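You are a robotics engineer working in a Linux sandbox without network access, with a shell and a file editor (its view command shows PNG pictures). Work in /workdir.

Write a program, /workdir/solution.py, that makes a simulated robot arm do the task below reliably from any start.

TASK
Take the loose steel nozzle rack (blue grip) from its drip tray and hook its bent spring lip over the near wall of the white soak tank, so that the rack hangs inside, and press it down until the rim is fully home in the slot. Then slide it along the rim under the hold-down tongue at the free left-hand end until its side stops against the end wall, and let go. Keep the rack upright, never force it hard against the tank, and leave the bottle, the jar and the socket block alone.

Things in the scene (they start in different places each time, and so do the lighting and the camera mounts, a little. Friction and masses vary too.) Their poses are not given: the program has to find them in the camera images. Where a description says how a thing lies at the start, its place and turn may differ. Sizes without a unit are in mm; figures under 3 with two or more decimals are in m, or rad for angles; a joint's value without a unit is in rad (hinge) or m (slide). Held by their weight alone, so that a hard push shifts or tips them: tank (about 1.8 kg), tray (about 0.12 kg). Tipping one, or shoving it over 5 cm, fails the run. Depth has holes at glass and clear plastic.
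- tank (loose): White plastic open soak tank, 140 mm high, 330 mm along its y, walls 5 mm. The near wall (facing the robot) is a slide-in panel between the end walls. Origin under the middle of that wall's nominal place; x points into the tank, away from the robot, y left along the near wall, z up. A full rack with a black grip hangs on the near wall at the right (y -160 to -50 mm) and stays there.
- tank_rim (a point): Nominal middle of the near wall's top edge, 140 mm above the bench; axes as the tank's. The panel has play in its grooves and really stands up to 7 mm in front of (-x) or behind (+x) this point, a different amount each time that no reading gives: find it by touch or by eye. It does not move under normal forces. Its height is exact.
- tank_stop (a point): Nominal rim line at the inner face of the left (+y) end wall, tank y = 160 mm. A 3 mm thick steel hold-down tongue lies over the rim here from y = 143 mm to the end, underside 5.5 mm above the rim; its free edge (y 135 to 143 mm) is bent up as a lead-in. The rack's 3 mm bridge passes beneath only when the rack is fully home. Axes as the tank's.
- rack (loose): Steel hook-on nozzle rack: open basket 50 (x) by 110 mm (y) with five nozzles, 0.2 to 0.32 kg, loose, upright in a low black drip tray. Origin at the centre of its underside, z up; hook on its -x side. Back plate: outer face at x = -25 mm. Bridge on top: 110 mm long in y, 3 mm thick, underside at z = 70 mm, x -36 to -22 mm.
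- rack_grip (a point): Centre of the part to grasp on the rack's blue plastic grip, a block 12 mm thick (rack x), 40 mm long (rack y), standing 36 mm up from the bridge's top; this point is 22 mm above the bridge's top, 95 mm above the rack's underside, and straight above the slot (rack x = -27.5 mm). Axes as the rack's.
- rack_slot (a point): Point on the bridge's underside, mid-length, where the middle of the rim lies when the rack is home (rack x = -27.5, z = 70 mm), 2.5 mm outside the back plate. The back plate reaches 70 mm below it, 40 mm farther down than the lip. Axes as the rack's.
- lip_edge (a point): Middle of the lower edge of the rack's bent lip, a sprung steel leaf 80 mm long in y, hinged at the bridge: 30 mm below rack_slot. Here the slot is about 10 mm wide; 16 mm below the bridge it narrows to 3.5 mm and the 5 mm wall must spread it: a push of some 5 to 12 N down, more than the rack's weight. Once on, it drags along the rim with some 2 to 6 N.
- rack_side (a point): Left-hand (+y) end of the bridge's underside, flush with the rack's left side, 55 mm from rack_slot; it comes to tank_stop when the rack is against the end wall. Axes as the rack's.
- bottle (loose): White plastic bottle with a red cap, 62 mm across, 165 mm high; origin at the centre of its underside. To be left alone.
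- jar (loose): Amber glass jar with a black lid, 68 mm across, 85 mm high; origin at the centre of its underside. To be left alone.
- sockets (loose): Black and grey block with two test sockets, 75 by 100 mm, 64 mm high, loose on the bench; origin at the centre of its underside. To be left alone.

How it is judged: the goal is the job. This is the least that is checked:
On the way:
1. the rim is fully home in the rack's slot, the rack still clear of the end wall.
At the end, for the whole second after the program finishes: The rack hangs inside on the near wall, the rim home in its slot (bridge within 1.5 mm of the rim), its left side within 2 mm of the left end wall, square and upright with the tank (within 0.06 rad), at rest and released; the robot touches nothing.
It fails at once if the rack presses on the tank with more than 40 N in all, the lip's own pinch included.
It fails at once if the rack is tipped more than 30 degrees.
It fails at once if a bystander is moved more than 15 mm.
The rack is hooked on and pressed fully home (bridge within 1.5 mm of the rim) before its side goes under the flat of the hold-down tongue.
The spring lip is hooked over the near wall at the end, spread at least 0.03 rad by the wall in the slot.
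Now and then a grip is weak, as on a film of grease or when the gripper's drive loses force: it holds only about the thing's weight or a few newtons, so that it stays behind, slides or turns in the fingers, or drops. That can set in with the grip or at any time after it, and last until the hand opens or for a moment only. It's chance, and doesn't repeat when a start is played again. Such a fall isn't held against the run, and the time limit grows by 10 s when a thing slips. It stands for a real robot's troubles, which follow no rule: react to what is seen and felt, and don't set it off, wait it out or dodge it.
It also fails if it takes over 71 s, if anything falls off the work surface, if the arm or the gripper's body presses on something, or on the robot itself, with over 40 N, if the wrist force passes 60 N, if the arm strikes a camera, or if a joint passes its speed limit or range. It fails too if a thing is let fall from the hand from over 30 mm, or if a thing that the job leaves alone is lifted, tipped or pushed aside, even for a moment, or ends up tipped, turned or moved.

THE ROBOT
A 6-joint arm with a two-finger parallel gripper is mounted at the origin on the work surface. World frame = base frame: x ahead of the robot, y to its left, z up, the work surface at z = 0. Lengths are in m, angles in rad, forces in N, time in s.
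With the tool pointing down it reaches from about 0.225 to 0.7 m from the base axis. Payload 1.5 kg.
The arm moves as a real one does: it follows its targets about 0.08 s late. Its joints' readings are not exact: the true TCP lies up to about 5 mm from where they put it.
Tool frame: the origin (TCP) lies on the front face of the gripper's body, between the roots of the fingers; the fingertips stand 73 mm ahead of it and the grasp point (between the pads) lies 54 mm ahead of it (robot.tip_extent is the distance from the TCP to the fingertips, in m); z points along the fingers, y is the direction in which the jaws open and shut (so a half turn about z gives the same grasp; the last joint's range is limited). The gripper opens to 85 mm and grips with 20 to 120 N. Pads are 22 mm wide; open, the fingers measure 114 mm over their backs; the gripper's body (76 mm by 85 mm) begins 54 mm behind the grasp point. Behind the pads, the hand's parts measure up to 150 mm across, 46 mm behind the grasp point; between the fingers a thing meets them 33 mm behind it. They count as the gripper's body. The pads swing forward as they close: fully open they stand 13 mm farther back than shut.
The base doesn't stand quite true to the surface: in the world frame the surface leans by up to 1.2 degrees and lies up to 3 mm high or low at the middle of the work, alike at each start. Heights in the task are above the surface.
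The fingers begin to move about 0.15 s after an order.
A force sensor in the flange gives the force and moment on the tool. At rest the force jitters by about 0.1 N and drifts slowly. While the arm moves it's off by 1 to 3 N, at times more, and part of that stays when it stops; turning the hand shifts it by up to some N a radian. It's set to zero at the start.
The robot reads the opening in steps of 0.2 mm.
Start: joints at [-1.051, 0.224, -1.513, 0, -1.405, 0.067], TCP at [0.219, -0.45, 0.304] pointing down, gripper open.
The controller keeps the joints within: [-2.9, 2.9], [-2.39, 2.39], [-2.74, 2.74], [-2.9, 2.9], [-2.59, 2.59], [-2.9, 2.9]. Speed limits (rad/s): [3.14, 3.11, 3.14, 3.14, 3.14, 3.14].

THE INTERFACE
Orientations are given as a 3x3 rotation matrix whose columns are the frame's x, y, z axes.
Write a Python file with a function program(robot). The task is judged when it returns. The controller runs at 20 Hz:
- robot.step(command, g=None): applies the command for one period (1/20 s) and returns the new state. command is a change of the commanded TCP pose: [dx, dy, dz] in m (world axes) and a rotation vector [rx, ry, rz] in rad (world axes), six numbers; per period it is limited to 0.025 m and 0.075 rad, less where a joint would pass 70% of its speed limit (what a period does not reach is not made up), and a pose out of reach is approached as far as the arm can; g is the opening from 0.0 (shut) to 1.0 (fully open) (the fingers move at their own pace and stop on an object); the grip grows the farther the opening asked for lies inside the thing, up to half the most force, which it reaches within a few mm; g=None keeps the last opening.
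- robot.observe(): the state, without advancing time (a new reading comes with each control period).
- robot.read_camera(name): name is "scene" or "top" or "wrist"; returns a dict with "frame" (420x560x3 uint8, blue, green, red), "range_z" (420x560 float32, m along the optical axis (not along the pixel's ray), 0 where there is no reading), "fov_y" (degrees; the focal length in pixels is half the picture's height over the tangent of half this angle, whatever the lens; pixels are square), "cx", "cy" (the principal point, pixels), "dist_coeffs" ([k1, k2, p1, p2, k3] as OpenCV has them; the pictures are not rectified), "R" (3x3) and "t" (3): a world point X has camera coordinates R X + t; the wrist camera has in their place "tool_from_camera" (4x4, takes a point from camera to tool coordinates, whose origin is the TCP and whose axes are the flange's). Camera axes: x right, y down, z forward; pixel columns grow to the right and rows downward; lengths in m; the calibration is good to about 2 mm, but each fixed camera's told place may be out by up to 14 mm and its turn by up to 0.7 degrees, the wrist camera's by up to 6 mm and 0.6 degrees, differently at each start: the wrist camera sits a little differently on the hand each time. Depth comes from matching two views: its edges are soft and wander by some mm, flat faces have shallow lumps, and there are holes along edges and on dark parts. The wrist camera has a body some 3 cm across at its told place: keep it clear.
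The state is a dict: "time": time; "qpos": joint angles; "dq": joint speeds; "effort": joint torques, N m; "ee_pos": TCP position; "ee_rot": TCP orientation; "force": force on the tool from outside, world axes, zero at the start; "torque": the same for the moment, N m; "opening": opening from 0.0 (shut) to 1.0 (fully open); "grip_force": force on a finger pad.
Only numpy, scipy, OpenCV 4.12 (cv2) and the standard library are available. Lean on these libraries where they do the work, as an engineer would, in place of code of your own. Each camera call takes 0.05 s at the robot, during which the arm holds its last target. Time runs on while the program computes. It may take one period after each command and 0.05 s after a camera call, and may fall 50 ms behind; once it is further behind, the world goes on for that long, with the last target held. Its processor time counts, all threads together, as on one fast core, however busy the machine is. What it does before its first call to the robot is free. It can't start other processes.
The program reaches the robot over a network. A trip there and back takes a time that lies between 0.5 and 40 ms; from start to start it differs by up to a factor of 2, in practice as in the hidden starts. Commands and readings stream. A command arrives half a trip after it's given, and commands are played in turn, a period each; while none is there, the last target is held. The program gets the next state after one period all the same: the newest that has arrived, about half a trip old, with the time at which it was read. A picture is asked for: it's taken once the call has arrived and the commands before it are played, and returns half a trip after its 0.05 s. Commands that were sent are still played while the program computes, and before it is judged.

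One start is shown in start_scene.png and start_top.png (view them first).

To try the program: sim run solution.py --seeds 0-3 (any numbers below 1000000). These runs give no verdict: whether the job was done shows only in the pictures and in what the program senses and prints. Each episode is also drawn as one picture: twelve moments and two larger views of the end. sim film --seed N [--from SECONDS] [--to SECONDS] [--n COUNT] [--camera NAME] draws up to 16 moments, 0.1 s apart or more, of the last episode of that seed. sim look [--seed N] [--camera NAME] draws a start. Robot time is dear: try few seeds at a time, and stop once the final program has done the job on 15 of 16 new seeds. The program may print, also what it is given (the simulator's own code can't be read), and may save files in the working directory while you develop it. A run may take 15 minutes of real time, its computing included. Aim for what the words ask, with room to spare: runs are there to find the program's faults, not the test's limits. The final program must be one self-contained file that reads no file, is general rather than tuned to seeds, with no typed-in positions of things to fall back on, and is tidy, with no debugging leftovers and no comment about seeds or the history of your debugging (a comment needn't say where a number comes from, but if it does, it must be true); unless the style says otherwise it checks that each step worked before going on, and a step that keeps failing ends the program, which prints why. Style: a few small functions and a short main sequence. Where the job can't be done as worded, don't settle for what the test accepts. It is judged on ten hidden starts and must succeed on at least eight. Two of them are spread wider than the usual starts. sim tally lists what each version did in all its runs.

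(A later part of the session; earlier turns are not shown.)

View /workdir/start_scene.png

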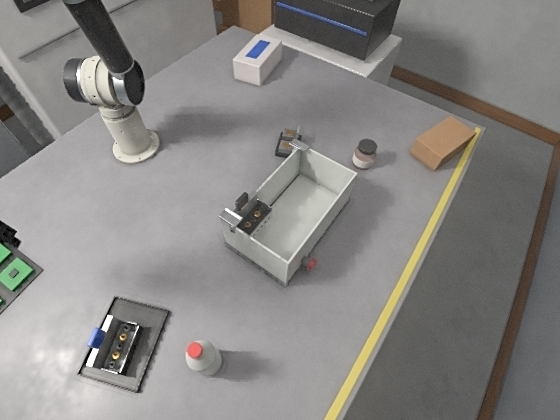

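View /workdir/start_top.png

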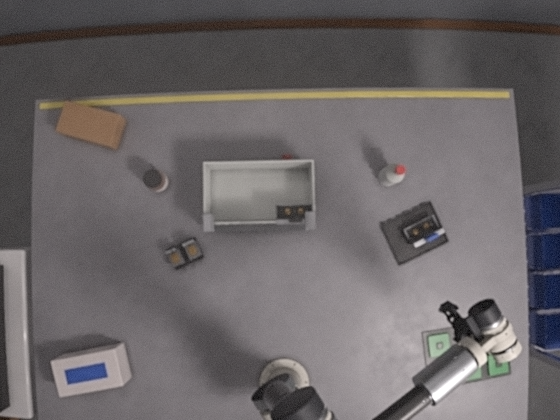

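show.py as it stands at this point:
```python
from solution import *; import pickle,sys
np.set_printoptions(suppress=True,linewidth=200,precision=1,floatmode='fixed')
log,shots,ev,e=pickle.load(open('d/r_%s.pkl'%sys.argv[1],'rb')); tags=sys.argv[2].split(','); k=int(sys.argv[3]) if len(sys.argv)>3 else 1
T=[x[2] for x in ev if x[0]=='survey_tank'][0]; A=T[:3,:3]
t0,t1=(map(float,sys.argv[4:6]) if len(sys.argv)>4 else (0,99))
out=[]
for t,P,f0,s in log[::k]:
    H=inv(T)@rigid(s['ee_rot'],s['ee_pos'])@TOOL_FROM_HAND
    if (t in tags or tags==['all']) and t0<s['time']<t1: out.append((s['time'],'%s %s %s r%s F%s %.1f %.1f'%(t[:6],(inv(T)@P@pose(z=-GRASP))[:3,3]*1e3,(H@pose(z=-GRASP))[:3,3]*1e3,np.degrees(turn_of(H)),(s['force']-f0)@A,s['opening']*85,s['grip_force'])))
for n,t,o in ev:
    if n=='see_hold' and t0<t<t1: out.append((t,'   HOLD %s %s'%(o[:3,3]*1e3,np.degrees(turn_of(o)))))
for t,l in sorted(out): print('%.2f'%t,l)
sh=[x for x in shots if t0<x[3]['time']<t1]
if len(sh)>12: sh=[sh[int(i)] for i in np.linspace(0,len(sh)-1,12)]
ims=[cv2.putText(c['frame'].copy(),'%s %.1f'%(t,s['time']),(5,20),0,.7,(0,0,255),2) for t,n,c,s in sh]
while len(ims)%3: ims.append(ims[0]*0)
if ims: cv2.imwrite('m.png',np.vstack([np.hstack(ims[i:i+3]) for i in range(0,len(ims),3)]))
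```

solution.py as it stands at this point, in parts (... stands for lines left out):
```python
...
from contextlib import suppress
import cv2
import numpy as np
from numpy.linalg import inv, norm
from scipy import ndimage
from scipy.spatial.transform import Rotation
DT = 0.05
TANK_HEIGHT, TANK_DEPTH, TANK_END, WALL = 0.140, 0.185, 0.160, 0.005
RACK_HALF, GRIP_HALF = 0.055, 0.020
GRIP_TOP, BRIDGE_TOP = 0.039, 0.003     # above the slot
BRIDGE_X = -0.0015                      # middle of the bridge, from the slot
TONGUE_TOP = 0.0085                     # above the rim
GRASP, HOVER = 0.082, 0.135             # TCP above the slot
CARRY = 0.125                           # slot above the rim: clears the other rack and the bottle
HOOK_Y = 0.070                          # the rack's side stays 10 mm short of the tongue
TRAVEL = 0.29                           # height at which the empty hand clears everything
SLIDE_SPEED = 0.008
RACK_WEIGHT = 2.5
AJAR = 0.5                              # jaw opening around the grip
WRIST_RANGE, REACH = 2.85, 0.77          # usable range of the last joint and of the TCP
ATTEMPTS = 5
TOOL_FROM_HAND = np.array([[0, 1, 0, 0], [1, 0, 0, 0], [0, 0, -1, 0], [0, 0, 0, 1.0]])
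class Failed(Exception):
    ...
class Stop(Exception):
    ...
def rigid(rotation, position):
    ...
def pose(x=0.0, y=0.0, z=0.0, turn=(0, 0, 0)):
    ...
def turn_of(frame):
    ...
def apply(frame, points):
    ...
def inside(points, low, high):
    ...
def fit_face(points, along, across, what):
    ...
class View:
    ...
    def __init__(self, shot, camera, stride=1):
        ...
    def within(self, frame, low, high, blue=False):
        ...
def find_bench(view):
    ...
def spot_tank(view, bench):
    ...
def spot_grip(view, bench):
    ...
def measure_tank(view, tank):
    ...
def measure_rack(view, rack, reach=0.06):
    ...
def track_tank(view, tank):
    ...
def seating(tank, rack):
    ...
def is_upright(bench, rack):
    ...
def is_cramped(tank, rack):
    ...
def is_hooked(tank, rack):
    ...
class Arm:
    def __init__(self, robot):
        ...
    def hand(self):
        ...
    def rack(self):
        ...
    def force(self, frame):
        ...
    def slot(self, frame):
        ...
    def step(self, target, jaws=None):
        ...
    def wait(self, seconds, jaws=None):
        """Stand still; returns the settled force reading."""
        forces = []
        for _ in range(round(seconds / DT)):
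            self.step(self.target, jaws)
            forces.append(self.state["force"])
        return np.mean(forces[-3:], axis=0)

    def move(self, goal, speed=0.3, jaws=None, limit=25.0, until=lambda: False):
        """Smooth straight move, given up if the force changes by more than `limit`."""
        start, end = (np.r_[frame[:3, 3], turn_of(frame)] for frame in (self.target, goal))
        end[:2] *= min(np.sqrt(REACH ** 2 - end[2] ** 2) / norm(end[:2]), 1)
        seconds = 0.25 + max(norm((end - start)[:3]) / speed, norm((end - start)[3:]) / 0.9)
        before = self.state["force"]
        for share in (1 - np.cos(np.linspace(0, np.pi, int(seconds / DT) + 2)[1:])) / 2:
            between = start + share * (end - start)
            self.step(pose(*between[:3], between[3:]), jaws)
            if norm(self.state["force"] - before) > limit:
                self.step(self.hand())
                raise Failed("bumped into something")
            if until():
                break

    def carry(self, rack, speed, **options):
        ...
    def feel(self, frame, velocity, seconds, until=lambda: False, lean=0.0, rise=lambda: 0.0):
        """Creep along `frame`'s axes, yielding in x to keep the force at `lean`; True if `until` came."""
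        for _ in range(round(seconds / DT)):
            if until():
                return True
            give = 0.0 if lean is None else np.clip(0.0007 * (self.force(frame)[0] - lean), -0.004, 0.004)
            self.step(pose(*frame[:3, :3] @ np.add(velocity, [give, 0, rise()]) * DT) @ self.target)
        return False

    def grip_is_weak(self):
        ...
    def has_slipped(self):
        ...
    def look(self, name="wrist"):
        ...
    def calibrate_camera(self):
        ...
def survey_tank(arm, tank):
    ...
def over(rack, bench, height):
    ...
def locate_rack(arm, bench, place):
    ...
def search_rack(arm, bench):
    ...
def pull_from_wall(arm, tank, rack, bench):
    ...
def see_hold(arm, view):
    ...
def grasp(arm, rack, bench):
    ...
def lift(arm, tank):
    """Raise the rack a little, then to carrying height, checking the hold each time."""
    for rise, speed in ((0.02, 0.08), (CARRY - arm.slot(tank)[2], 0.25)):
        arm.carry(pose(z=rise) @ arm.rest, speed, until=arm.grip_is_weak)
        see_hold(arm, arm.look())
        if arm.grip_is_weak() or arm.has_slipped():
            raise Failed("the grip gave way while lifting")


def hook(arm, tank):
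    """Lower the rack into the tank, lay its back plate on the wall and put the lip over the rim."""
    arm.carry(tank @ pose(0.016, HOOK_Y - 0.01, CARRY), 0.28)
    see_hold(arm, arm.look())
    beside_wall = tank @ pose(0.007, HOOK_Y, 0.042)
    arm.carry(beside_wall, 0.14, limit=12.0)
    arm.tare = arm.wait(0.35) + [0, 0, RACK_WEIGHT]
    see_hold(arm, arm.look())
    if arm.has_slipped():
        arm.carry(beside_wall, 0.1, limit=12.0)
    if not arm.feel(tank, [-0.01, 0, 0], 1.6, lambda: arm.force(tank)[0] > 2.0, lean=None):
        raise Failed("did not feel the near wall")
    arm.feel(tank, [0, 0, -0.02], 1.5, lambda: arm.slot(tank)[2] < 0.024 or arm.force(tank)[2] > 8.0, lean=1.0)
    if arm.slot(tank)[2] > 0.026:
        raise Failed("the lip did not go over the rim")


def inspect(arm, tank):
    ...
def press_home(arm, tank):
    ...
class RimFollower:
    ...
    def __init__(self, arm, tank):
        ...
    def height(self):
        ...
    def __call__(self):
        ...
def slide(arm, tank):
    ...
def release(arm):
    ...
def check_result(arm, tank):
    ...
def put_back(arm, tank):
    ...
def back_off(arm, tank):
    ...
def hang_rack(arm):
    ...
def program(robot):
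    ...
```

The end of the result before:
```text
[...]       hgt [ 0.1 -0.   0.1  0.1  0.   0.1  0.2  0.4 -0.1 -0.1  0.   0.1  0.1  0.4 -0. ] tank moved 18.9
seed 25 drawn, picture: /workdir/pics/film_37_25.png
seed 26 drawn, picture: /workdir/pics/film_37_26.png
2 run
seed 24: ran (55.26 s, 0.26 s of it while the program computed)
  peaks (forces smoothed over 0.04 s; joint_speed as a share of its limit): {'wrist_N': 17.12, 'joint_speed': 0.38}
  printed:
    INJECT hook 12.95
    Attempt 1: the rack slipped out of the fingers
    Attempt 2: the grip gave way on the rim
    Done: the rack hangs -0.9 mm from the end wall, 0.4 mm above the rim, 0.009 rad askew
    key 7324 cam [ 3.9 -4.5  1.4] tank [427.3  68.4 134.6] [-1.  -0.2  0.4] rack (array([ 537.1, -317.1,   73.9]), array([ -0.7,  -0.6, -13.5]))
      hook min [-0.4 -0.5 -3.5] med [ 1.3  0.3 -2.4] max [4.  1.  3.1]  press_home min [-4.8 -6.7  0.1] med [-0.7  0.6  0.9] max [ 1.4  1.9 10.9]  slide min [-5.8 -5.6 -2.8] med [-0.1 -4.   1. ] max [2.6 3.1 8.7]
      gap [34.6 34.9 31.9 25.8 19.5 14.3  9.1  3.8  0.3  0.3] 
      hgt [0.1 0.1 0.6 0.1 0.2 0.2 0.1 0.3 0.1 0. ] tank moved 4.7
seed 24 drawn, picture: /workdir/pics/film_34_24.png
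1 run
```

```bash
cd /workdir; python3 show.py 6136 slide,grasp 4 16.5 32 | cut -c1-130; echo;python3 show.py 7324 none 4 30 46; echo; python3 show.py 9609 all 1 8.8 13.2 | cut -c1-130; python3 show.py 9609 none 1 8.8 22 >/dev/null
```

View /workdir/m.png

```text
18.52    HOLD [  0.0  -2.0 -80.2] [-2.1  0.0  0.0]
18.69    HOLD [  0.0  -2.0 -80.1] [-2.2  0.0  0.0]
18.84 slide [ 0.1 71.6 -1.6] [ 0.3 69.8 -2.1] r[ 2.3 -0.0  0.5] F[-0.9  3.5  0.1] 11.2 51.2
19.04 slide [-0.2 73.2 -2.0] [ 0.4 69.8 -2.0] r[ 2.1 -0.0  0.7] F[-2.7 -2.2 -1.8] 11.2 50.9
19.24 slide [-0.4 74.8 -2.0] [ 0.3 72.2 -1.9] r[ 2.1 -0.1  0.8] F[ 0.1 -3.6 -0.8] 11.2 51.1
19.46    HOLD [  0.0  -2.1 -80.2] [-2.1  0.0  0.0]
19.51 slide [-0.3 76.4 -2.1] [ 0.2 74.9 -1.8] r[ 2.1 -0.1  0.8] F[ 1.2 -4.4  0.6] 11.2 51.2
19.71 slide [-0.2 78.0 -2.2] [ 0.0 76.4 -1.7] r[ 2.1 -0.1  0.8] F[ 0.8 -5.0 -0.1] 11.2 51.1
19.91 slide [ 0.0 79.6 -2.5] [-0.5 78.0 -1.7] r[ 2.0 -0.0  0.8] F[ 1.5 -4.7 -0.7] 11.2 51.1
20.11 slide [ 0.3 81.2 -2.3] [-0.7 79.9 -2.1] r[2.1 0.0 0.8] F[ 3.5 -4.1  3.9] 11.2 51.9
20.22    HOLD [  0.0  -3.7 -79.9] [-1.7  0.0  0.0]
20.28    HOLD [  0.0  -4.1 -79.7] [-1.7  0.0  0.0]
24.23 grasp [-1.1 77.0 52.3] [-0.6 77.8 55.0] r[ 0.9 -0.1  0.1] F[0.4 0.1 0.1] 42.5 0.0
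24.43 grasp [-1.1 77.1 44.8] [-0.8 77.0 50.0] r[ 0.8 -0.1  0.1] F[ 0.5 -0.4  1.3] 42.5 0.0
24.62 grasp [-1.1 77.1 32.0] [-1.0 76.9 38.8] r[ 0.8 -0.0  0.1] F[-0.1 -0.1  0.8] 42.5 0.0
24.82 grasp [-1.1 77.1 17.6] [-1.1 76.9 24.4] r[0.8 0.0 0.1] F[-0.8 -0.1 -0.3] 42.5 0.0
25.02 grasp [-1.1 77.2  5.8] [-1.2 77.0 10.9] r[0.8 0.0 0.2] F[ 0.1 -0.6 -0.3] 42.5 0.0
25.23 grasp [-1.1 77.2 -0.0] [-1.2 77.0  2.1] r[0.9 0.0 0.2] F[-1.0  0.2 -0.3] 42.5 0.0
25.43 grasp [-1.1 77.2 -0.2] [-1.1 77.1  0.2] r[0.9 0.0 0.2] F[ 0.1 -0.5  0.2] 42.5 0.0
25.62 grasp [-1.1 77.2 -0.2] [-1.1 77.1  0.2] r[0.9 0.0 0.2] F[-0.1 -0.1  0.2] 21.4 0.0
25.82 grasp [-1.1 77.2 -0.2] [-1.1 77.1  0.2] r[0.9 0.0 0.2] F[0.2 0.1 0.1] 17.2 0.0
26.02 grasp [-1.1 77.2 -0.2] [-0.7 77.1  0.2] r[ 0.9 -0.1  0.2] F[-1.3 -1.5  6.0] 11.2 47.8
26.23 grasp [-1.1 77.2 -0.2] [-0.7 77.1  0.3] r[ 0.9 -0.1  0.2] F[-1.6 -1.8  6.1] 10.9 59.8
26.44    HOLD [  0.0  -0.0 -82.5] [-0.6  0.0  0.0]
26.51    HOLD [  0.0  -0.0 -82.6] [-0.4  0.0  0.0]
26.62    HOLD [  0.0  -0.1 -82.6] [-0.4  0.0  0.0]
26.79    HOLD [  0.0  -0.1 -82.4] [-0.5  0.0  0.0]
26.86    HOLD [  0.0   0.2 -82.5] [-0.4  0.0  0.0]
30.76 grasp [-0.6 76.7 53.0] [-0.1 77.3 55.1] r[ 0.9 -0.1 -0.1] F[0.0 0.2 0.4] 42.5 0.0
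30.96 grasp [-0.7 76.7 47.2] [-0.4 76.8 51.8] r[ 0.9 -0.1 -0.2] F[-0.2  0.1  0.2] 42.5 0.0
31.16 grasp [-0.8 76.8 35.4] [-0.7 76.8 42.0] r[ 0.9 -0.0 -0.2] F[ 0.2 -0.4  0.8] 42.5 0.0
31.36 grasp [-1.0 76.9 21.0] [-1.0 76.9 28.1] r[ 0.9  0.0 -0.2] F[-0.2  0.5 -0.1] 42.5 0.0
31.56 grasp [-1.1 77.1  8.2] [-1.2 77.1 13.9] r[ 0.9  0.0 -0.2] F[-0.9  0.1 -0.2] 42.5 0.0
31.76 grasp [-1.2 77.1  0.7] [-1.3 77.2  3.6] r[ 0.9  0.0 -0.2] F[-0.2  0.0  0.5] 42.5 0.0
31.96 grasp [-1.3 77.1 -0.3] [-1.3 77.3  0.1] r[ 0.9  0.0 -0.2] F[ 0.5  0.5 -0.2] 42.5 0.0

32.16    HOLD [  0.0  -1.2 -82.1] [-0.0  0.0  0.0]
32.78    HOLD [  0.0  -1.4 -82.1] [-0.1  0.0  0.0]
33.76    HOLD [  0.0  -1.4 -82.1] [0.1 0.0 0.0]
34.34    HOLD [  0.0  -1.3 -82.1] [-0.1  0.0  0.0]
35.67    HOLD [  0.0  -1.4 -82.1] [-0.1  0.0  0.0]
37.60    HOLD [  0.0  -1.6 -88.2] [0.1 0.0 0.0]
39.38    HOLD [  0.0  -1.4 -88.2] [-0.1  0.0  0.0]
39.45    HOLD [  0.0  -1.4 -88.2] [0.1 0.0 0.0]
45.61    HOLD [  0.0  -0.5 -82.6] [-0.1  0.0  0.0]
45.68    HOLD [  0.0  -0.6 -82.6] [-0.3  0.0  0.0]
45.82    HOLD [  0.0  -0.3 -82.7] [-0.0  0.0  0.0]
45.99    HOLD [  0.0  -0.7 -82.6] [-0.2  0.0  0.0]

8.85 grasp [-104.4  366.3  -64.0] [-104.2  366.2  -63.6] r[ 0.4 -0.0 -4.1] F[-0.7  0.0  4.3] 10.9 59.4
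8.92    HOLD [  0.0  -0.2 -82.2] [-0.8  0.0  0.0]
8.97 lift [-104.4  366.3  -63.6] [-104.2  366.2  -63.6] r[ 0.4 -0.0 -4.1] F[-0.7 -0.2  3.8] 10.9 59.4
9.02 lift [-104.4  366.3  -62.4] [-104.2  366.2  -63.6] r[ 0.4 -0.0 -4.1] F[-1.0  0.2  4.2] 10.9 59.4
9.07 lift [-104.3  366.3  -60.6] [-104.2  366.2  -63.6] r[ 0.4 -0.0 -4.1] F[-0.9 -0.1  4.1] 10.9 59.4
9.12 lift [-104.3  366.2  -58.2] [-104.2  366.2  -63.6] r[ 0.4 -0.0 -4.1] F[-0.7 -0.2  4.1] 10.9 59.4
9.17 lift [-104.2  366.1  -55.5] [-104.5  365.8  -63.4] r[ 0.4  0.0 -4.1] F[ 1.0 -0.0 -4.5] 10.9 58.6
9.22 lift [-104.2  366.1  -52.6] [-105.6  364.6  -62.3] r[ 0.2  0.2 -4.0] F[ 0.5 -0.6 -4.3] 10.9 58.6
9.27 lift [-104.1  366.0  -49.9] [-106.6  363.5  -60.1] r[ 0.0  0.3 -4.0] F[-0.1 -0.7 -5.2] 10.9 58.6
9.32 lift [-104.1  366.0  -47.5] [-106.5  363.4  -56.7] r[ 0.1  0.3 -4.0] F[-0.2 -0.7 -3.9] 10.9 58.6
9.37 lift [-104.1  365.9  -45.6] [-105.7  364.0  -52.6] r[ 0.2  0.2 -4.0] F[ 0.2 -0.6 -3.3] 10.9 58.6
9.42 lift [-104.0  365.9  -44.4] [-104.8  364.7  -48.9] r[ 0.3  0.1 -4.0] F[-0.4  0.0 -3.2] 10.9 58.6
9.47 lift [-104.0  365.9  -44.0] [-104.2  365.2  -46.1] r[ 0.4  0.0 -4.0] F[-0.1 -0.5 -3.0] 10.9 58.6
9.53    HOLD [  0.0  -0.1 -82.2] [-0.7  0.0  0.0]
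9.58 lift [-104.0  365.8  -42.9] [-103.8  365.5  -43.8] r[ 0.4 -0.0 -4.1] F[ 0.1  0.3 -3.1] 10.9 58.6
9.63 lift [-104.0  365.8  -39.5] [-104.0  365.3  -43.7] r[ 0.4 -0.0 -4.1] F[-0.1  0.5 -3.1] 10.9 58.6
9.68 lift [-103.9  365.6  -33.9] [-104.3  364.9  -42.6] r[ 0.3  0.1 -4.0] F[ 0.1  0.1 -3.9] 10.9 58.6
9.73 lift [-103.7  365.4  -26.2] [-104.6  364.5  -39.5] r[ 0.2  0.1 -4.0] F[-0.3 -0.7 -5.3] 10.9 58.6
9.78 lift [-103.6  365.2  -16.8] [-104.5  364.2  -33.8] r[ 0.2  0.1 -4.0] F[-1.2  0.8 -5.8] 10.9 58.6
9.83 lift [-103.4  364.9   -5.8] [-104.1  364.2  -25.6] r[ 0.2  0.1 -4.0] F[-0.3  0.2 -4.5] 10.9 58.5
9.88 lift [-103.2  364.6    6.4] [-103.7  364.2  -15.6] r[ 0.3  0.1 -4.0] F[ 1.2 -0.1 -3.7] 11.7 22.9
9.95    HOLD [  0.0  -0.1 -83.0] [-0.7  0.0  0.0]
10.00 hook [-102.9  363.8    6.8] [-101.6  365.1    8.1] r[ 0.6 -0.2 -4.1] F[0.7 0.8 0.2] 10.9 64.6
10.05 hook [-101.9  361.3    7.7] [-100.8  365.7   10.5] r[ 0.7 -0.4 -4.0] F[ 1.0  1.0 -1.7] 10.9 64.5
10.10 hook [-100.3  357.2    9.4] [-100.7  364.8   10.5] r[ 0.7 -0.3 -4.0] F[-0.6  0.8 -3.0] 10.9 64.5
10.15 hook [-98.0 351.5  11.6] [-99.7 362.6  10.9] r[ 0.7 -0.2 -3.9] F[-0.5  0.7 -3.8] 10.9 64.5
10.20 hook [-95.2 344.2  14.5] [-98.0 358.3  11.9] r[ 0.6 -0.2 -3.8] F[-0.6  0.7 -4.3] 10.9 64.5
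10.25 hook [-91.8 335.6  17.9] [-96.1 351.9  13.5] r[ 0.6 -0.1 -3.8] F[-0.4  1.5 -3.9] 10.9 64.5
10.30 hook [-87.9 325.5  21.8] [-93.6 343.9  16.1] r[ 0.5 -0.1 -3.7] F[-0.5  1.5 -3.4] 10.9 64.5
10.35 hook [-83.5 314.3  26.2] [-90.3 334.7  19.5] r[ 0.5 -0.0 -3.6] F[-1.3  1.1 -5.0] 10.9 64.5
10.40 hook [-78.6 301.9  31.1] [-86.2 324.5  23.6] r[ 0.5 -0.1 -3.4] F[-1.0 -1.4 -2.1] 10.9 64.5
10.45 hook [-73.4 288.5  36.3] [-81.7 313.0  28.2] r[ 0.5 -0.1 -3.3] F[ 0.8  0.5 -2.9] 10.9 64.5
10.50 hook [-67.8 274.3  41.9] [-76.7 300.5  33.3] r[ 0.6 -0.1 -3.1] F[ 0.4 -0.6 -2.8] 10.9 64.5
10.55 hook [-62.0 259.4  47.7] [-71.4 287.0  38.6] r[ 0.6 -0.1 -2.9] F[-0.3 -0.7 -1.0] 10.9 64.5
10.60 hook [-56.0 244.0  53.8] [-65.8 272.6  44.3] r[ 0.6 -0.1 -2.7] F[-0.2 -0.4 -2.8] 10.9 64.5
10.65 hook [-49.8 228.3  60.0] [-60.1 257.5  50.1] r[ 0.6 -0.1 -2.5] F[-1.1  1.5 -0.6] 10.9 64.5
10.70 hook [-43.6 212.3  66.2] [-54.9 241.5  55.3] r[ 0.5 -0.0 -2.3] F[-2.2  1.2 -2.6] 10.9 64.5
10.75 hook [-37.4 196.4  72.5] [-50.3 224.8  59.9] r[ 0.4  0.2 -2.1] F[-1.4 -0.3 -3.6] 10.9 64.5
10.80 hook [-31.2 180.7  78.6] [-45.5 210.2  65.2] r[ 0.7  0.4 -1.9] F[-4.0  6.1 -3.7] 10.9 64.3
10.85 hook [-25.2 165.3  84.7] [-39.6 195.3  71.4] r[ 0.8  0.4 -1.7] F[-3.3  7.0 -1.6] 10.9 64.2
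10.90 hook [-19.4 150.4  90.5] [-33.2 179.8  77.8] r[ 0.8  0.3 -1.5] F[-2.0  6.4 -2.5] 10.9 64.1
10.95 hook [-13.8 136.2  96.1] [-26.9 164.4  84.1] r[ 0.8  0.3 -1.3] F[-0.7  5.1 -3.9] 10.9 64.1
11.00 hook [ -8.6 122.8 101.3] [-21.1 149.6  90.0] r[ 0.8  0.3 -1.1] F[ 0.6  8.0 -3.1] 10.9 64.2
11.05 hook [ -3.7 110.4 106.2] [-15.4 135.3  96.1] r[ 0.9  0.2 -0.9] F[ 0.4  2.0 -3.1] 10.9 64.0
11.10 hook [  0.7  99.2 110.6] [-10.2 121.3 102.4] r[ 0.9  0.1 -0.9] F[ 0.2 -0.4 -4.5] 10.9 63.9
11.15 hook [  4.6  89.1 114.6] [ -5.2 108.6 108.5] r[ 0.9 -0.0 -0.7] F[-0.7 -0.9 -3.7] 10.9 63.9
11.20 hook [  8.0  80.4 118.0] [ -0.6  97.1 113.7] r[ 0.9 -0.2 -0.6] F[-1.4 -0.6 -1.5] 10.9 63.9
11.25 hook [ 10.8  73.2 120.8] [  3.3  87.0 117.8] r[ 0.9 -0.2 -0.5] F[-1.2 -1.1 -1.8] 10.9 63.9
11.30 hook [ 13.1  67.5 123.1] [  6.7  78.3 121.1] r[ 0.9 -0.2 -0.4] F[-0.5 -0.9 -2.7] 10.9 63.9
11.35 hook [ 14.7  63.4 124.7] [  9.5  71.1 123.8] r[ 0.9 -0.2 -0.3] F[ 0.2 -0.7 -2.5] 10.9 63.9
11.40 hook [ 15.7  60.9 125.7] [ 11.7  65.5 125.8] r[ 0.8 -0.2 -0.3] F[-0.1 -0.6 -3.4] 10.9 63.9
11.45 hook [ 16.0  60.0 126.0] [ 13.6  61.7 127.2] r[ 0.8 -0.2 -0.2] F[ 0.4 -0.9 -2.6] 10.9 63.9
11.52    HOLD [  0.0  13.4 -82.8] [20.4  0.0  0.0]
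11.57 hook [ 15.9  60.0 125.4] [ 15.4  59.1 127.4] r[ 0.8 -0.1 -0.1] F[ 0.4 -0.7 -3.4] 10.9 63.9
11.62 hook [ 15.7  60.0 123.5] [ 15.4  59.1 126.9] r[ 0.8 -0.0 -0.1] F[ 0.5 -0.8 -3.4] 10.9 63.9
11.67 hook [ 15.4  59.8 120.4] [ 15.4  59.2 126.5] r[ 0.8  0.0 -0.1] F[ 0.1 -0.2 -3.4] 10.9 63.9
11.72 hook [ 14.9  59.7 116.2] [ 15.6  58.6 126.1] r[ 0.3  0.0 -0.2] F[-0.1 -1.2 -1.3] 10.9 64.0
11.77 hook [ 14.4  59.5 111.1] [ 16.0  57.9 124.0] r[-0.6 -0.1 -0.3] F[ 0.4 -1.8 -2.5] 10.9 64.0
11.82 hook [ 13.7  59.3 105.3] [ 15.9  57.8 119.6] r[-1.7 -0.1 -0.3] F[ 0.2 -0.9 -2.7] 10.9 64.0
11.87 hook [13.0 59.1 98.9] [ 15.0  57.8 114.0] r[-3.0 -0.1 -0.3] F[-1.1 -0.3 -2.7] 10.9 64.0
11.92 hook [12.3 58.9 92.2] [ 14.0  57.8 107.9] r[-4.5 -0.0 -0.3] F[ 0.7 -0.2 -1.7] 10.9 64.0
11.97 hook [11.5 58.6 85.3] [ 13.2  57.6 101.4] r[-6.2 -0.0 -0.3] F[ 1.3  0.7 -2.6] 10.9 64.0
12.02 hook [10.7 58.4 78.5] [12.4 57.6 94.6] r[-8.0  0.0 -0.3] F[-0.2  0.3 -2.9] 10.9 64.0
12.07 hook [10.0 58.2 72.0] [11.6 57.5 87.7] r[-9.8  0.0 -0.3] F[ 0.2 -0.3 -3.3] 10.9 64.0
12.12 hook [ 9.3 58.1 66.0] [10.8 56.9 81.4] r[-11.7   0.0  -0.2] F[-5.9 -6.6 36.5] 10.9 70.3
12.17 hook [10.8 56.9 81.4] [11.1 53.5 79.2] r[-14.0  -0.1  -0.2] F[-7.4 -9.1 40.7] 10.9 74.5
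12.23    HOLD [  0.0  15.0 -79.9] [25.6  0.0  0.0]
12.28  [10.8 56.9 82.5] [11.2 56.0 79.6] r[-12.5   0.1  -0.1] F[ 0.8 -3.0  2.5] 10.9 70.2
12.33  [10.9 56.8 85.9] [11.2 56.6 79.9] r[-12.0   0.1  -0.1] F[ 0.7 -1.7 -0.7] 10.9 69.8
12.38  [11.0 56.7 91.2] [10.6 56.8 80.3] r[-11.9   0.3  -0.1] F[-0.1  0.0 -3.7] 10.9 69.5
12.43  [11.1 56.6 97.8] [ 9.4 57.1 82.7] r[-11.9   0.5  -0.0] F[-1.1 -0.2 -4.7] 10.9 69.4
12.48  [ 11.2  56.4 105.1] [ 9.2 57.0 88.0] r[-11.9   0.6  -0.0] F[-1.0 -0.1 -4.7] 10.9 69.4
12.53  [ 11.3  56.2 112.4] [ 9.9 57.0 95.8] r[-11.8   0.4  -0.1] F[ 0.0 -0.3 -3.7] 10.9 69.4
12.58  [ 11.4  56.1 119.1] [ 10.8  56.9 104.3] r[-11.8   0.3  -0.1] F[ 0.1 -0.8 -4.4] 10.9 69.4
12.63  [ 11.5  55.9 124.3] [ 11.4  56.8 112.4] r[-11.7   0.1  -0.1] F[ 0.5  1.1 -3.4] 10.9 69.4
12.68  [ 11.6  55.8 127.7] [ 11.8  56.8 119.3] r[-11.7   0.1  -0.1] F[ 0.6  1.1 -2.7] 10.9 69.4
12.73  [ 11.6  55.8 128.8] [ 12.0  56.8 124.6] r[-11.7   0.0  -0.1] F[-0.2  0.1 -2.6] 10.9 69.4
12.78  [ 11.3  56.7 128.8] [ 12.2  56.7 128.0] r[-11.7  -0.0  -0.1] F[ 0.1  0.5 -1.9] 10.9 69.4
12.83  [ 10.3  59.2 128.8] [ 12.1  56.6 129.3] r[-11.7  -0.0  -0.2] F[ 0.4  0.1 -2.6] 10.9 69.4
12.88  [  8.7  63.4 128.8] [ 11.7  56.5 129.4] r[-11.7   0.0  -0.3] F[ 0.1 -0.8 -2.7] 10.9 69.4
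12.93  [  6.4  69.3 128.8] [ 10.9  58.3 129.6] r[-11.7   0.0  -0.6] F[-0.5 -1.2 -2.8] 10.9 69.4
12.98  [  3.5  76.6 128.7] [  9.6  63.1 130.0] r[-11.8   0.0  -0.7] F[ 0.1 -0.4 -2.8] 10.9 69.4
13.03  [  0.1  85.5 128.7] [  7.8  69.4 130.7] r[-12.0  -0.1  -0.8] F[ 0.4 -0.5 -2.6] 10.9 69.4
13.08  [ -3.9  95.7 128.7] [  5.1  77.1 131.1] r[-12.3  -0.1  -0.9] F[ 0.7 -1.3 -2.2] 10.9 69.5
13.13  [ -8.4 107.1 128.6] [  1.5  86.2 131.4] r[-12.8  -0.1  -1.1] F[-0.3 -1.5 -2.6] 10.9 69.6
13.18  [-13.3 119.6 128.6] [ -2.6  96.6 132.1] r[-13.2  -0.1  -1.2] F[ 0.0 -0.1 -3.7] 10.9 69.6
```

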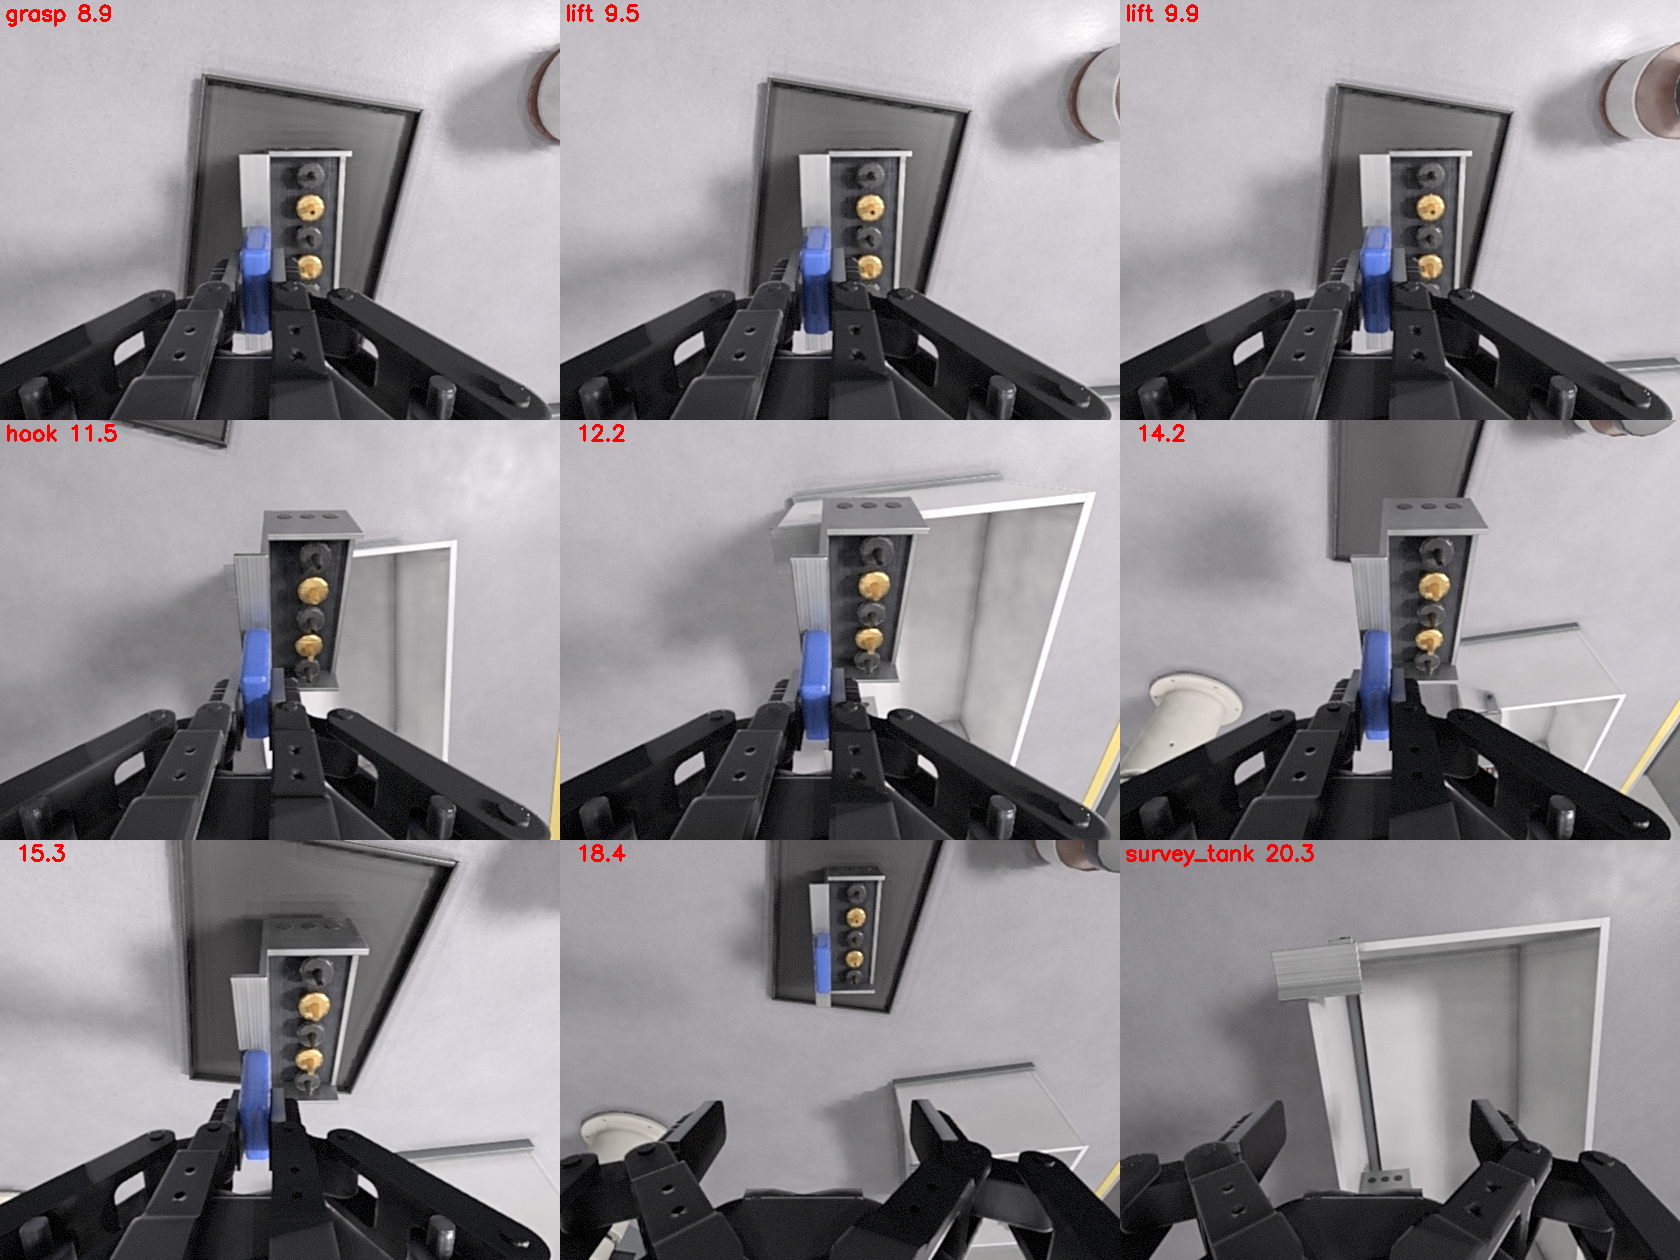

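```bash
cd /workdir; cat > edit.py <<'E'
exec(open('ed.py').read())
rep('''            if until():
                break
''','''            if firm and self.grip_is_weak():
                raise Failed("the grip went weak")
''')
rep("limit=25.0, until=lambda: False):","limit=25.0, firm=False):")
rep('''given up if the force changes by more than `limit`."""''','''given up if the force changes by over `limit`, or a `firm` grip weakens."""''')
rep("speed, until=arm.grip_is_weak)","speed, firm=True)")
rep('''        if arm.grip_is_weak() or arm.has_slipped():
            raise Failed("the grip gave way while lifting")''','''        if arm.has_slipped():
            raise Failed("the rack slid in the fingers while being lifted")''')
save()
E
python3 edit.py; sed -n '1,45p;95,480p' solution.py
```

```text
"""Hook the nozzle rack over the soak tank's near wall and slide it to the left end wall.

Poses are 4x4 matrices. `tank` sits on the middle of the near wall's rim, `rack` at the rack's
slot, and the hand's pose at the TCP; all three have x into the tank, y along the rim and z up.
"""
from contextlib import suppress

import cv2
import numpy as np
from numpy.linalg import inv, norm
from scipy import ndimage
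from scipy.spatial.transform import Rotation

DT = 0.05
TANK_HEIGHT, TANK_DEPTH, TANK_END, WALL = 0.140, 0.185, 0.160, 0.005
RACK_HALF, GRIP_HALF = 0.055, 0.020
GRIP_TOP, BRIDGE_TOP = 0.039, 0.003     # above the slot
BRIDGE_X = -0.0015                      # middle of the bridge, from the slot
TONGUE_TOP = 0.0085                     # above the rim
GRASP, HOVER = 0.082, 0.135             # TCP above the slot
CARRY = 0.125                           # slot above the rim: clears the other rack and the bottle
HOOK_Y = 0.070                          # the rack's side stays 10 mm short of the tongue
TRAVEL = 0.29                           # height at which the empty hand clears everything
SLIDE_SPEED = 0.008
RACK_WEIGHT = 2.5
AJAR = 0.5                              # jaw opening around the grip
WRIST_RANGE, REACH = 2.85, 0.77          # usable range of the last joint and of the TCP
ATTEMPTS = 5
TOOL_FROM_HAND = np.array([[0, 1, 0, 0], [1, 0, 0, 0], [0, 0, -1, 0], [0, 0, 0, 1.0]])


class Failed(Exception):
    """A step went wrong; the job is taken up again from wherever the rack then is."""


class Stop(Exception):
    """The job cannot go on."""


# ---------------------------------------------------------------- geometry

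def rigid(rotation, position):
    return np.vstack([np.c_[rotation, position], [0, 0, 0, 1]])




def find_bench(view):
    """The work surface, which leans a little in the world frame."""
    points = view.within(pose(), [0.1, -0.6, -0.04], [0.8, 0.6, 0.04])[::7]
    design, keep = np.c_[points[:, :2], np.ones(len(points))], slice(None)
    for tolerance in (0.015, 0.008, 0.005, 0.005):
        fit = np.linalg.lstsq(design[keep], points[keep, 2], rcond=None)[0]
        keep = abs(design @ fit - points[:, 2]) < tolerance
    return pose(z=fit[2], turn=(fit[1], -fit[0], 0))


def spot_tank(view, bench):
    """Rough tank pose: the best match of its outline to a map of what stands rim high."""
    cell, corner = 0.005, np.array([0.1, -0.6])
    points = view.within(bench, [*corner, 0.095], [1.0, 0.6, 0.165])
    grid = np.zeros((181, 241), np.float32)
    grid[tuple(((points[:, :2] - corner) / cell).astype(int).T)] = 1
    grid = cv2.GaussianBlur(grid, None, 1.2)
    matches = []
    for yaw in range(-50, 51, 2):
        box = cv2.boxPoints(((40, 40), (2 * TANK_END / cell, TANK_DEPTH / cell), -yaw))
        outline = cv2.polylines(np.zeros((81, 81), np.float32), [np.int32(box.round())], True, 1)
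        _, score, _, (col, row) = cv2.minMaxLoc(cv2.filter2D(grid, -1, outline / outline.sum()))
        matches.append((score, np.radians(yaw), row, col))
    score, yaw, row, col = max(matches)
    if score < 0.2:
        raise Stop("cannot find the tank")
    centre = corner + (np.array([row, col]) + 0.5) * cell
    return bench @ pose(*centre, TANK_HEIGHT, (0, 0, yaw)) @ pose(x=-TANK_DEPTH / 2)


def spot_grip(view, bench):
    """Rough place of the rack, by the largest grip-sized blue patch within reach, or None."""
    blue, labels = apply(inv(bench), view.points[view.blob > 0]), view.blob[view.blob > 0]
    for label in np.argsort(-np.bincount(labels, minlength=1))[:20]:
        patch = blue[labels == label]
        if len(patch) < 12:
            break
        x, y, z = np.median(patch, axis=0)
        size = norm(np.subtract(*np.percentile(patch[:, :2], [90, 10], axis=0)))
        if x > 0.2 and np.hypot(x, y) < 0.78 and 0.015 < z < 0.22 and size < 0.07:
            return bench @ pose(x, y, z - GRIP_TOP)
    return None


def measure_tank(view, tank):
    """Refine the tank pose from the inner faces of the near and left walls, and the rim."""
    for reach, right, left in ((0.045, -0.005, 0.09), (0.01, -0.035, 0.125)):
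        near = view.within(tank, [-reach, right, -0.06], [reach, left, -0.018])
        slope, offset = fit_face(near, 1, 0, "the near wall")
        tank = tank @ pose(x=offset - WALL / 2, turn=(0, 0, -np.arctan(slope)))
        end = view.within(tank, [0.03, TANK_END - reach, -0.06], [0.13, TANK_END + reach, -0.018])
        tank = tank @ pose(y=np.polyval(fit_face(end, 0, 1, "the end wall"), 0.05) - TANK_END)
    rim = view.within(tank, [-0.0015, -0.03, -0.03], [0.0015, 0.125, 0.03])
    slope, offset = fit_face(rim, 1, 2, "the rim")
    return tank @ pose(z=offset, turn=(np.arctan(slope), 0, 0))


def measure_rack(view, rack, reach=0.06):
    """Refine the rack pose from the top and left end of its grip and the top of its bridge."""
    for width in (0.035, 0.010):
        blue = view.within(rack, [-reach, -reach, GRIP_TOP - reach], [reach, reach, GRIP_TOP + reach], True)
        fit = fit_face(blue, 1, 2, "the rack's grip")
        top = blue[abs(np.polyval(fit, blue[:, 1]) - blue[:, 2]) < 0.002]
        x, y = cv2.minAreaRect(np.float32(top[:, :2]))[0]
        rack = rack @ pose(x, y, np.polyval(fit, y), (np.arctan(fit[0]), 0, 0)) @ pose(z=-GRIP_TOP)
        bar = view.within(rack, [-width, -0.05, BRIDGE_TOP - 0.0015], [width, 0.05, BRIDGE_TOP + 0.0015])
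        top = view.within(rack, [-0.02, -0.025, GRIP_TOP - 0.002], [0.02, 0.025, GRIP_TOP + 0.002], True)
        spine = np.r_[bar - [BRIDGE_X, 0, 0], top]
        dx, dy = cv2.fitLine(np.float32(spine[:, :2]), cv2.DIST_L2, 0, 1e-3, 1e-3)[:2, 0]
        rack = rack @ pose(turn=(0, 0, np.arctan(-dx / dy)))
    bar = view.within(rack, [-0.006, -0.05, BRIDGE_TOP - 0.002], [0.003, 0.05, BRIDGE_TOP + 0.002])
    top = view.within(rack, [-0.004, -0.016, GRIP_TOP - 0.002], [0.004, 0.016, GRIP_TOP + 0.002], True)
    slope, offset = fit_face(np.r_[bar - [0, 0, BRIDGE_TOP], top - [0, 0, GRIP_TOP]], 1, 2, "the rack's top")
    rack = rack @ pose(z=offset, turn=(np.arctan(slope), 0, 0))
    end = view.within(rack, [-0.004, 0.014, 0.010], [0.004, 0.028, 0.032], True)
    return rack @ pose(y=np.median(end[:, 1]) - GRIP_HALF) if len(end) > 15 else rack


def track_tank(view, tank):
    """Bring the tank pose up to date by the tops of its end wall and tongue: it drags easily."""
    wall = view.within(tank, [0.045, TANK_END - 0.015, -0.0025], [0.15, TANK_END + 0.03, 0.004])
    if len(wall) < 30:
        raise Failed("cannot see the end wall")
    slope, offset = np.polyfit(wall[:, 0], wall[:, 1], 1)
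    tank = tank @ pose(y=offset - WALL / 2, turn=(0, 0, np.arctan(slope))) @ pose(y=-TANK_END)
    tongue = view.within(tank, [-0.01, 0.146, 0.004], [0.015, 0.158, 0.014])
    return tank @ pose(z=np.median(tongue[:, 2]) - TONGUE_TOP) if len(tongue) > 15 else tank


def seating(tank, rack):
    """The rack's distance from the end wall, and the height of its bridge's higher end."""
    ends = apply(inv(tank) @ rack, np.array([[0, RACK_HALF, 0], [0, -RACK_HALF, 0]]))
    return TANK_END - ends[0, 1], ends[:, 2].max()


def is_upright(bench, rack):
    seen = inv(bench) @ rack
    return seen[2, 3] > 0.05 and seen[2, 2] > np.cos(0.45)


def is_cramped(tank, rack):
    """True if the rack stands on the tank's floor with no room for a finger between it and the near wall."""
    x, y, z = (inv(tank) @ rack)[:3, 3]
    return 0 < x < 0.055 and abs(y) < TANK_END and z < -0.025


def is_hooked(tank, rack):
    x, y, z = (inv(tank) @ rack)[:3, 3]
    return abs(x) < 0.012 and abs(y) < TANK_END and -0.01 < z < 0.028


# ---------------------------------------------------------------- the arm

class Arm:
    def __init__(self, robot):
        self.robot, self.state = robot, robot.observe()
        self.target = self.hand()
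        self.camera_shift = np.zeros(3)
        self.tare = np.zeros(3)         # force reading of the empty hand
        self.hold = None                # pose of the held rack in the hand
        self.first_hold = None          # the same, as first grasped
        self.rest = None                # where the rack was picked up

    def hand(self):
        return rigid(self.state["ee_rot"], self.state["ee_pos"]) @ TOOL_FROM_HAND

    def rack(self):
        return self.hand() @ self.hold

    def force(self, frame):
        return (self.state["force"] - self.tare) @ frame[:3, :3]

    def slot(self, frame):
        """Where the held rack's slot is in `frame`."""
        return (inv(frame) @ self.rack())[:3, 3]

    def step(self, target, jaws=None):
        shift, turn = target[:3, 3] - self.target[:3, 3], turn_of(target @ inv(self.target))
        shift, turn = shift / max(norm(shift) / 0.024, 1), turn / max(norm(turn) / 0.074, 1)
        self.target = rigid((pose(turn=turn) @ self.target)[:3, :3], self.target[:3, 3] + shift)
        self.state = self.robot.step(np.r_[shift, turn], jaws)
        if self.hold is not None and self.state["opening"] < 0.06:
            self.hold = None
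            raise Failed("the rack slipped out of the fingers")

    def wait(self, seconds, jaws=None):
        """Stand still; returns the settled force reading."""
        forces = []
        for _ in range(round(seconds / DT)):
            self.step(self.target, jaws)
            forces.append(self.state["force"])
        return np.mean(forces[-3:], axis=0)

    def move(self, goal, speed=0.3, jaws=None, limit=25.0, firm=False):
        """Smooth straight move, given up if the force changes by over `limit`, or a `firm` grip weakens."""
        start, end = (np.r_[frame[:3, 3], turn_of(frame)] for frame in (self.target, goal))
        end[:2] *= min(np.sqrt(REACH ** 2 - end[2] ** 2) / norm(end[:2]), 1)
        seconds = 0.25 + max(norm((end - start)[:3]) / speed, norm((end - start)[3:]) / 0.9)
        before = self.state["force"]
        for share in (1 - np.cos(np.linspace(0, np.pi, int(seconds / DT) + 2)[1:])) / 2:
            between = start + share * (end - start)
            self.step(pose(*between[:3], between[3:]), jaws)
            if norm(self.state["force"] - before) > limit:
                self.step(self.hand())
                raise Failed("bumped into something")
            if firm and self.grip_is_weak():
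                raise Failed("the grip went weak")

    def carry(self, rack, speed, **options):
        self.move(rack @ inv(self.hold), speed, **options)

    def feel(self, frame, velocity, seconds, until=lambda: False, lean=0.0, rise=lambda: 0.0):
        """Creep along `frame`'s axes, yielding in x to keep the force at `lean`; True if `until` came."""
        for _ in range(round(seconds / DT)):
            if until():
                return True
            give = 0.0 if lean is None else np.clip(0.0007 * (self.force(frame)[0] - lean), -0.004, 0.004)
            self.step(pose(*frame[:3, :3] @ np.add(velocity, [give, 0, rise()]) * DT) @ self.target)
        return False

    def grip_is_weak(self):
        return self.state["grip_force"] < 30.0

    def has_slipped(self):
        change = inv(self.first_hold) @ self.hold
        return norm(change[:3, 3]) > 0.003 or norm(turn_of(change)) > 0.04

    def look(self, name="wrist"):
        shot = self.robot.read_camera(name)
        self.state = self.robot.observe()
        if name != "wrist":
            return View(shot, inv(rigid(shot["R"], shot["t"])))
        mount = pose(*self.camera_shift) @ TOOL_FROM_HAND @ shot["tool_from_camera"]
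        return View(shot, self.hand() @ mount, stride=2)

    def calibrate_camera(self):
        """Find how the wrist camera sits on the hand from where it sees the open pads."""
        view, corners = self.look(), []
        points = view.within(self.hand(), [-0.06, -0.02, -0.07], [0.06, 0.02, -0.012])
        for side in (-1, 1):
            pad = points * [side, 1, 1]
            x = np.median(inside(pad, [0.03, -0.008, -0.05], [0.06, 0.002, -0.03])[:, 0])
            y = np.median(inside(pad, [x + 0.002, -1, -0.05], [x + 0.006, 1, -0.03])[:, 1])
            z = np.percentile(inside(pad, [x - 0.001, y - 0.018, -1], [x + 0.001, y - 0.003, 0])[:, 2], 97)
            corners.append([side * x, y, z])
        self.camera_shift = [0, 0.011, -0.023] - np.mean(corners, axis=0)


# ---------------------------------------------------------------- the steps of the job

def survey_tank(arm, tank):
    arm.move(tank @ pose(0.045, 0.04, 0.13), jaws=1.0)
    arm.wait(0.3)
    return measure_tank(arm.look(), tank)


def over(rack, bench, height):
    """Upright hand pose above the rack, turned with it as far as the last joint allows."""
    x, y, z = (inv(bench) @ rack @ pose(z=0.025))[:3, 3]
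    limit = np.arctan2(rack[1, 3], rack[0, 3]) - np.pi / 2 + WRIST_RANGE
    return bench @ pose(x, y, z - 0.025 + height, (0, 0, min(turn_of(inv(bench) @ rack)[2], limit)))


def locate_rack(arm, bench, place):
    """Measure the rack from above its rough place, then again from just over its grip."""
    arm.move(over(place, bench, max(TRAVEL - place[2, 3], 0.18)), jaws=1.0)
    arm.wait(0.3)
    rack = measure_rack(arm.look(), place, reach=0.09)
    if not is_upright(bench, rack):
        raise Stop("the rack has fallen over")
    arm.move(over(rack, bench, HOVER), jaws=AJAR)
    arm.wait(0.3)
    return measure_rack(arm.look(), rack)


def search_rack(arm, bench):
    for name in ("wrist", "top", "scene"):
        place = spot_grip(arm.look(name), bench)
        if place is not None:
            return place
    raise Failed("cannot find the rack's blue grip")


def pull_from_wall(arm, tank, rack, bench):
    """Take a dropped rack by the ends of its grip and stand it mid-tank; returns its new place."""
    x = (inv(tank) @ rack)[0, 3]
    pinch = over(rack, bench, GRASP + 0.013) @ pose(x=np.clip(0.02 - x, 0, 0.005), turn=(0, 0, -np.pi / 2))
    inward = pose(*tank[:3, 0] * (0.075 - x))
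    arm.move(pose(z=0.045) @ pinch, jaws=0.7)
    arm.move(pinch, 0.02, limit=6.0)
    arm.wait(0.6, jaws=0.0)
    for goal in (pose(z=0.006) @ pinch, pose(z=0.006) @ inward @ pinch, inward @ pinch):
        arm.move(goal, 0.06, limit=15.0)
    arm.wait(0.5, jaws=0.7)
    arm.move(pose(z=0.06) @ arm.target, 0.12)
    return inward @ rack


def see_hold(arm, view):
    """Measure the rack's pose in the hand; the pads keep it centred and square between them."""
    seen = inv(arm.hand()) @ measure_rack(view, arm.rack())
    arm.hold = pose(0, *seen[1:3, 3], (turn_of(seen)[0], 0, 0))


def grasp(arm, rack, bench):
    arm.move(over(rack, bench, GRASP), 0.06, limit=9.0)
    arm.tare = arm.wait(0.3, jaws=0.25)
    for jaws in np.linspace(0.22, 0.08, 8):
        arm.wait(DT, jaws)
    arm.wait(0.4, jaws=0.0)
    if not 0.09 < arm.state["opening"] < 0.2 or arm.grip_is_weak():
        raise Failed("the fingers have no firm hold of the grip")
    arm.hold, arm.rest = pose(z=-GRASP), rack
    see_hold(arm, arm.look())
    arm.first_hold, arm.rest = arm.hold, arm.target @ arm.hold


def lift(arm, tank):
    """Raise the rack a little, then to carrying height, checking the hold each time."""
    for rise, speed in ((0.02, 0.08), (CARRY - arm.slot(tank)[2], 0.25)):
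        arm.carry(pose(z=rise) @ arm.rest, speed, firm=True)
        see_hold(arm, arm.look())
        if arm.has_slipped():
            raise Failed("the rack slid in the fingers while being lifted")


def hook(arm, tank):
    """Lower the rack into the tank, lay its back plate on the wall and put the lip over the rim."""
    arm.carry(tank @ pose(0.016, HOOK_Y - 0.01, CARRY), 0.28)
    see_hold(arm, arm.look())
    beside_wall = tank @ pose(0.007, HOOK_Y, 0.042)
    arm.carry(beside_wall, 0.14, limit=12.0)
    arm.tare = arm.wait(0.35) + [0, 0, RACK_WEIGHT]
    see_hold(arm, arm.look())
    if arm.has_slipped():
        arm.carry(beside_wall, 0.1, limit=12.0)
    if not arm.feel(tank, [-0.01, 0, 0], 1.6, lambda: arm.force(tank)[0] > 2.0, lean=None):
        raise Failed("did not feel the near wall")
    arm.feel(tank, [0, 0, -0.02], 1.5, lambda: arm.slot(tank)[2] < 0.024 or arm.force(tank)[2] > 8.0, lean=1.0)
    if arm.slot(tank)[2] > 0.026:
        raise Failed("the lip did not go over the rim")


def inspect(arm, tank):
    """Look at the held rack on the rim and level it; returns the tank's pose, the end gap and the height."""
    view = arm.look()
    see_hold(arm, view)
    if arm.has_slipped() or arm.grip_is_weak():
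        raise Failed("the grip gave way on the rim")
    tank, rack = track_tank(view, tank), arm.rack()
    tilt = np.clip(turn_of(inv(tank) @ rack)[0], -0.015, 0.015)
    if abs(tilt) > 0.004:
        arm.step(arm.target @ arm.hold @ pose(turn=(-0.7 * tilt, 0, 0)) @ inv(arm.hold))
    return (tank, *seating(tank, rack))


def press_home(arm, tank):
    """Spread the lip, then creep down until the bridge is felt, and seen, to sit on the rim."""
    see_hold(arm, arm.look())
    rack = arm.target @ arm.hold
    tilt = turn_of(inv(tank) @ rack)[0]
    if abs(tilt) > 0.015:
        arm.carry(rack @ pose(turn=(-tilt, 0, 0)), 0.1, limit=15.0)
    for push in (6.0, 9.0, 12.0):
        arm.feel(tank, [0, 0, -0.018], 2.5, lambda: arm.slot(tank)[2] < 0.005 or arm.force(tank)[2] > push + 7.0)
        arm.feel(tank, [0, 0, -0.004], 3.0, lambda: arm.slot(tank)[2] < -0.003 or arm.force(tank)[2] > push)
        arm.step(pose(z=arm.hand()[2, 3] - arm.target[2, 3]) @ arm.target)
        tank, _, height = inspect(arm, tank)
        if height < 0.001:
            return tank
    raise Failed(f"the bridge stays {height * 1000:.1f} mm above the rim")


class RimFollower:
    """PI control of the height that keeps the bridge lightly on the rim despite the joints' stiction."""

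    def __init__(self, arm, tank):
        self.arm, self.tank, self.error = arm, tank, 0.0
        self.home = self.height()

    def height(self):
        return (inv(self.tank) @ self.arm.hand() @ self.arm.first_hold)[2, 3]

    def __call__(self):
        """The upward speed to ask for; lifting off the rim counts as missing force."""
        lifted = max(self.height() - self.home - 0.0002, 0.0)
        error = np.clip(self.arm.force(self.tank)[2] + 0.5 - 11000 * lifted, -18.0, 8.0)
        change, self.error = error - self.error, error
        return 0.0006 * error + 0.0001 * change / DT


def slide(arm, tank):
    """Slide the rack under the tongue until it has been pushed, and is seen, against the end wall."""
    start, rise, pushes = tank, RimFollower(arm, tank), 0
    # A slight twist keeps the off-centre drag from slewing the tank.
    arm.step(arm.target @ pose(turn=(0, 0, 0.014)))
    for _ in range(20):
        tank, gap, height = inspect(arm, tank)
        drag = -arm.force(tank)[1]
        if pushes and gap < 0.0015:
            return tank
        if (inv(start) @ tank)[1, 3] > 0.035:
            raise Stop("the tank slides along with the rack")
        if pushes == 3 or drag > 15.0:
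            break
        if height > 0.0013 and gap < 0.026:
            tank = press_home(arm, tank)
            rise = RimFollower(arm, tank)
        elif gap > 0.009:
            arm.feel(tank, [0, SLIDE_SPEED, 0], 0.7, rise=rise)
        else:
            beyond, pushes = arm.slot(tank)[1] + gap + 0.001, pushes + 1
            arm.feel(tank, [0, SLIDE_SPEED, 0], 2.5, rise=rise,
                     until=lambda: arm.slot(tank)[1] > beyond or -arm.force(tank)[1] > max(drag, 5.0) + 3.0)
    raise Failed(f"the rack stuck {gap * 1000:.1f} mm from the end wall")


def release(arm):
    """Take the strain off the arm, open the fingers and rise clear of the grip."""
    arm.hold = None
    arm.move(arm.hand(), limit=np.inf)
    arm.wait(0.45, jaws=AJAR)
    arm.move(pose(z=HOVER - GRASP) @ arm.target, 0.12, limit=np.inf)
    arm.wait(0.25)
```

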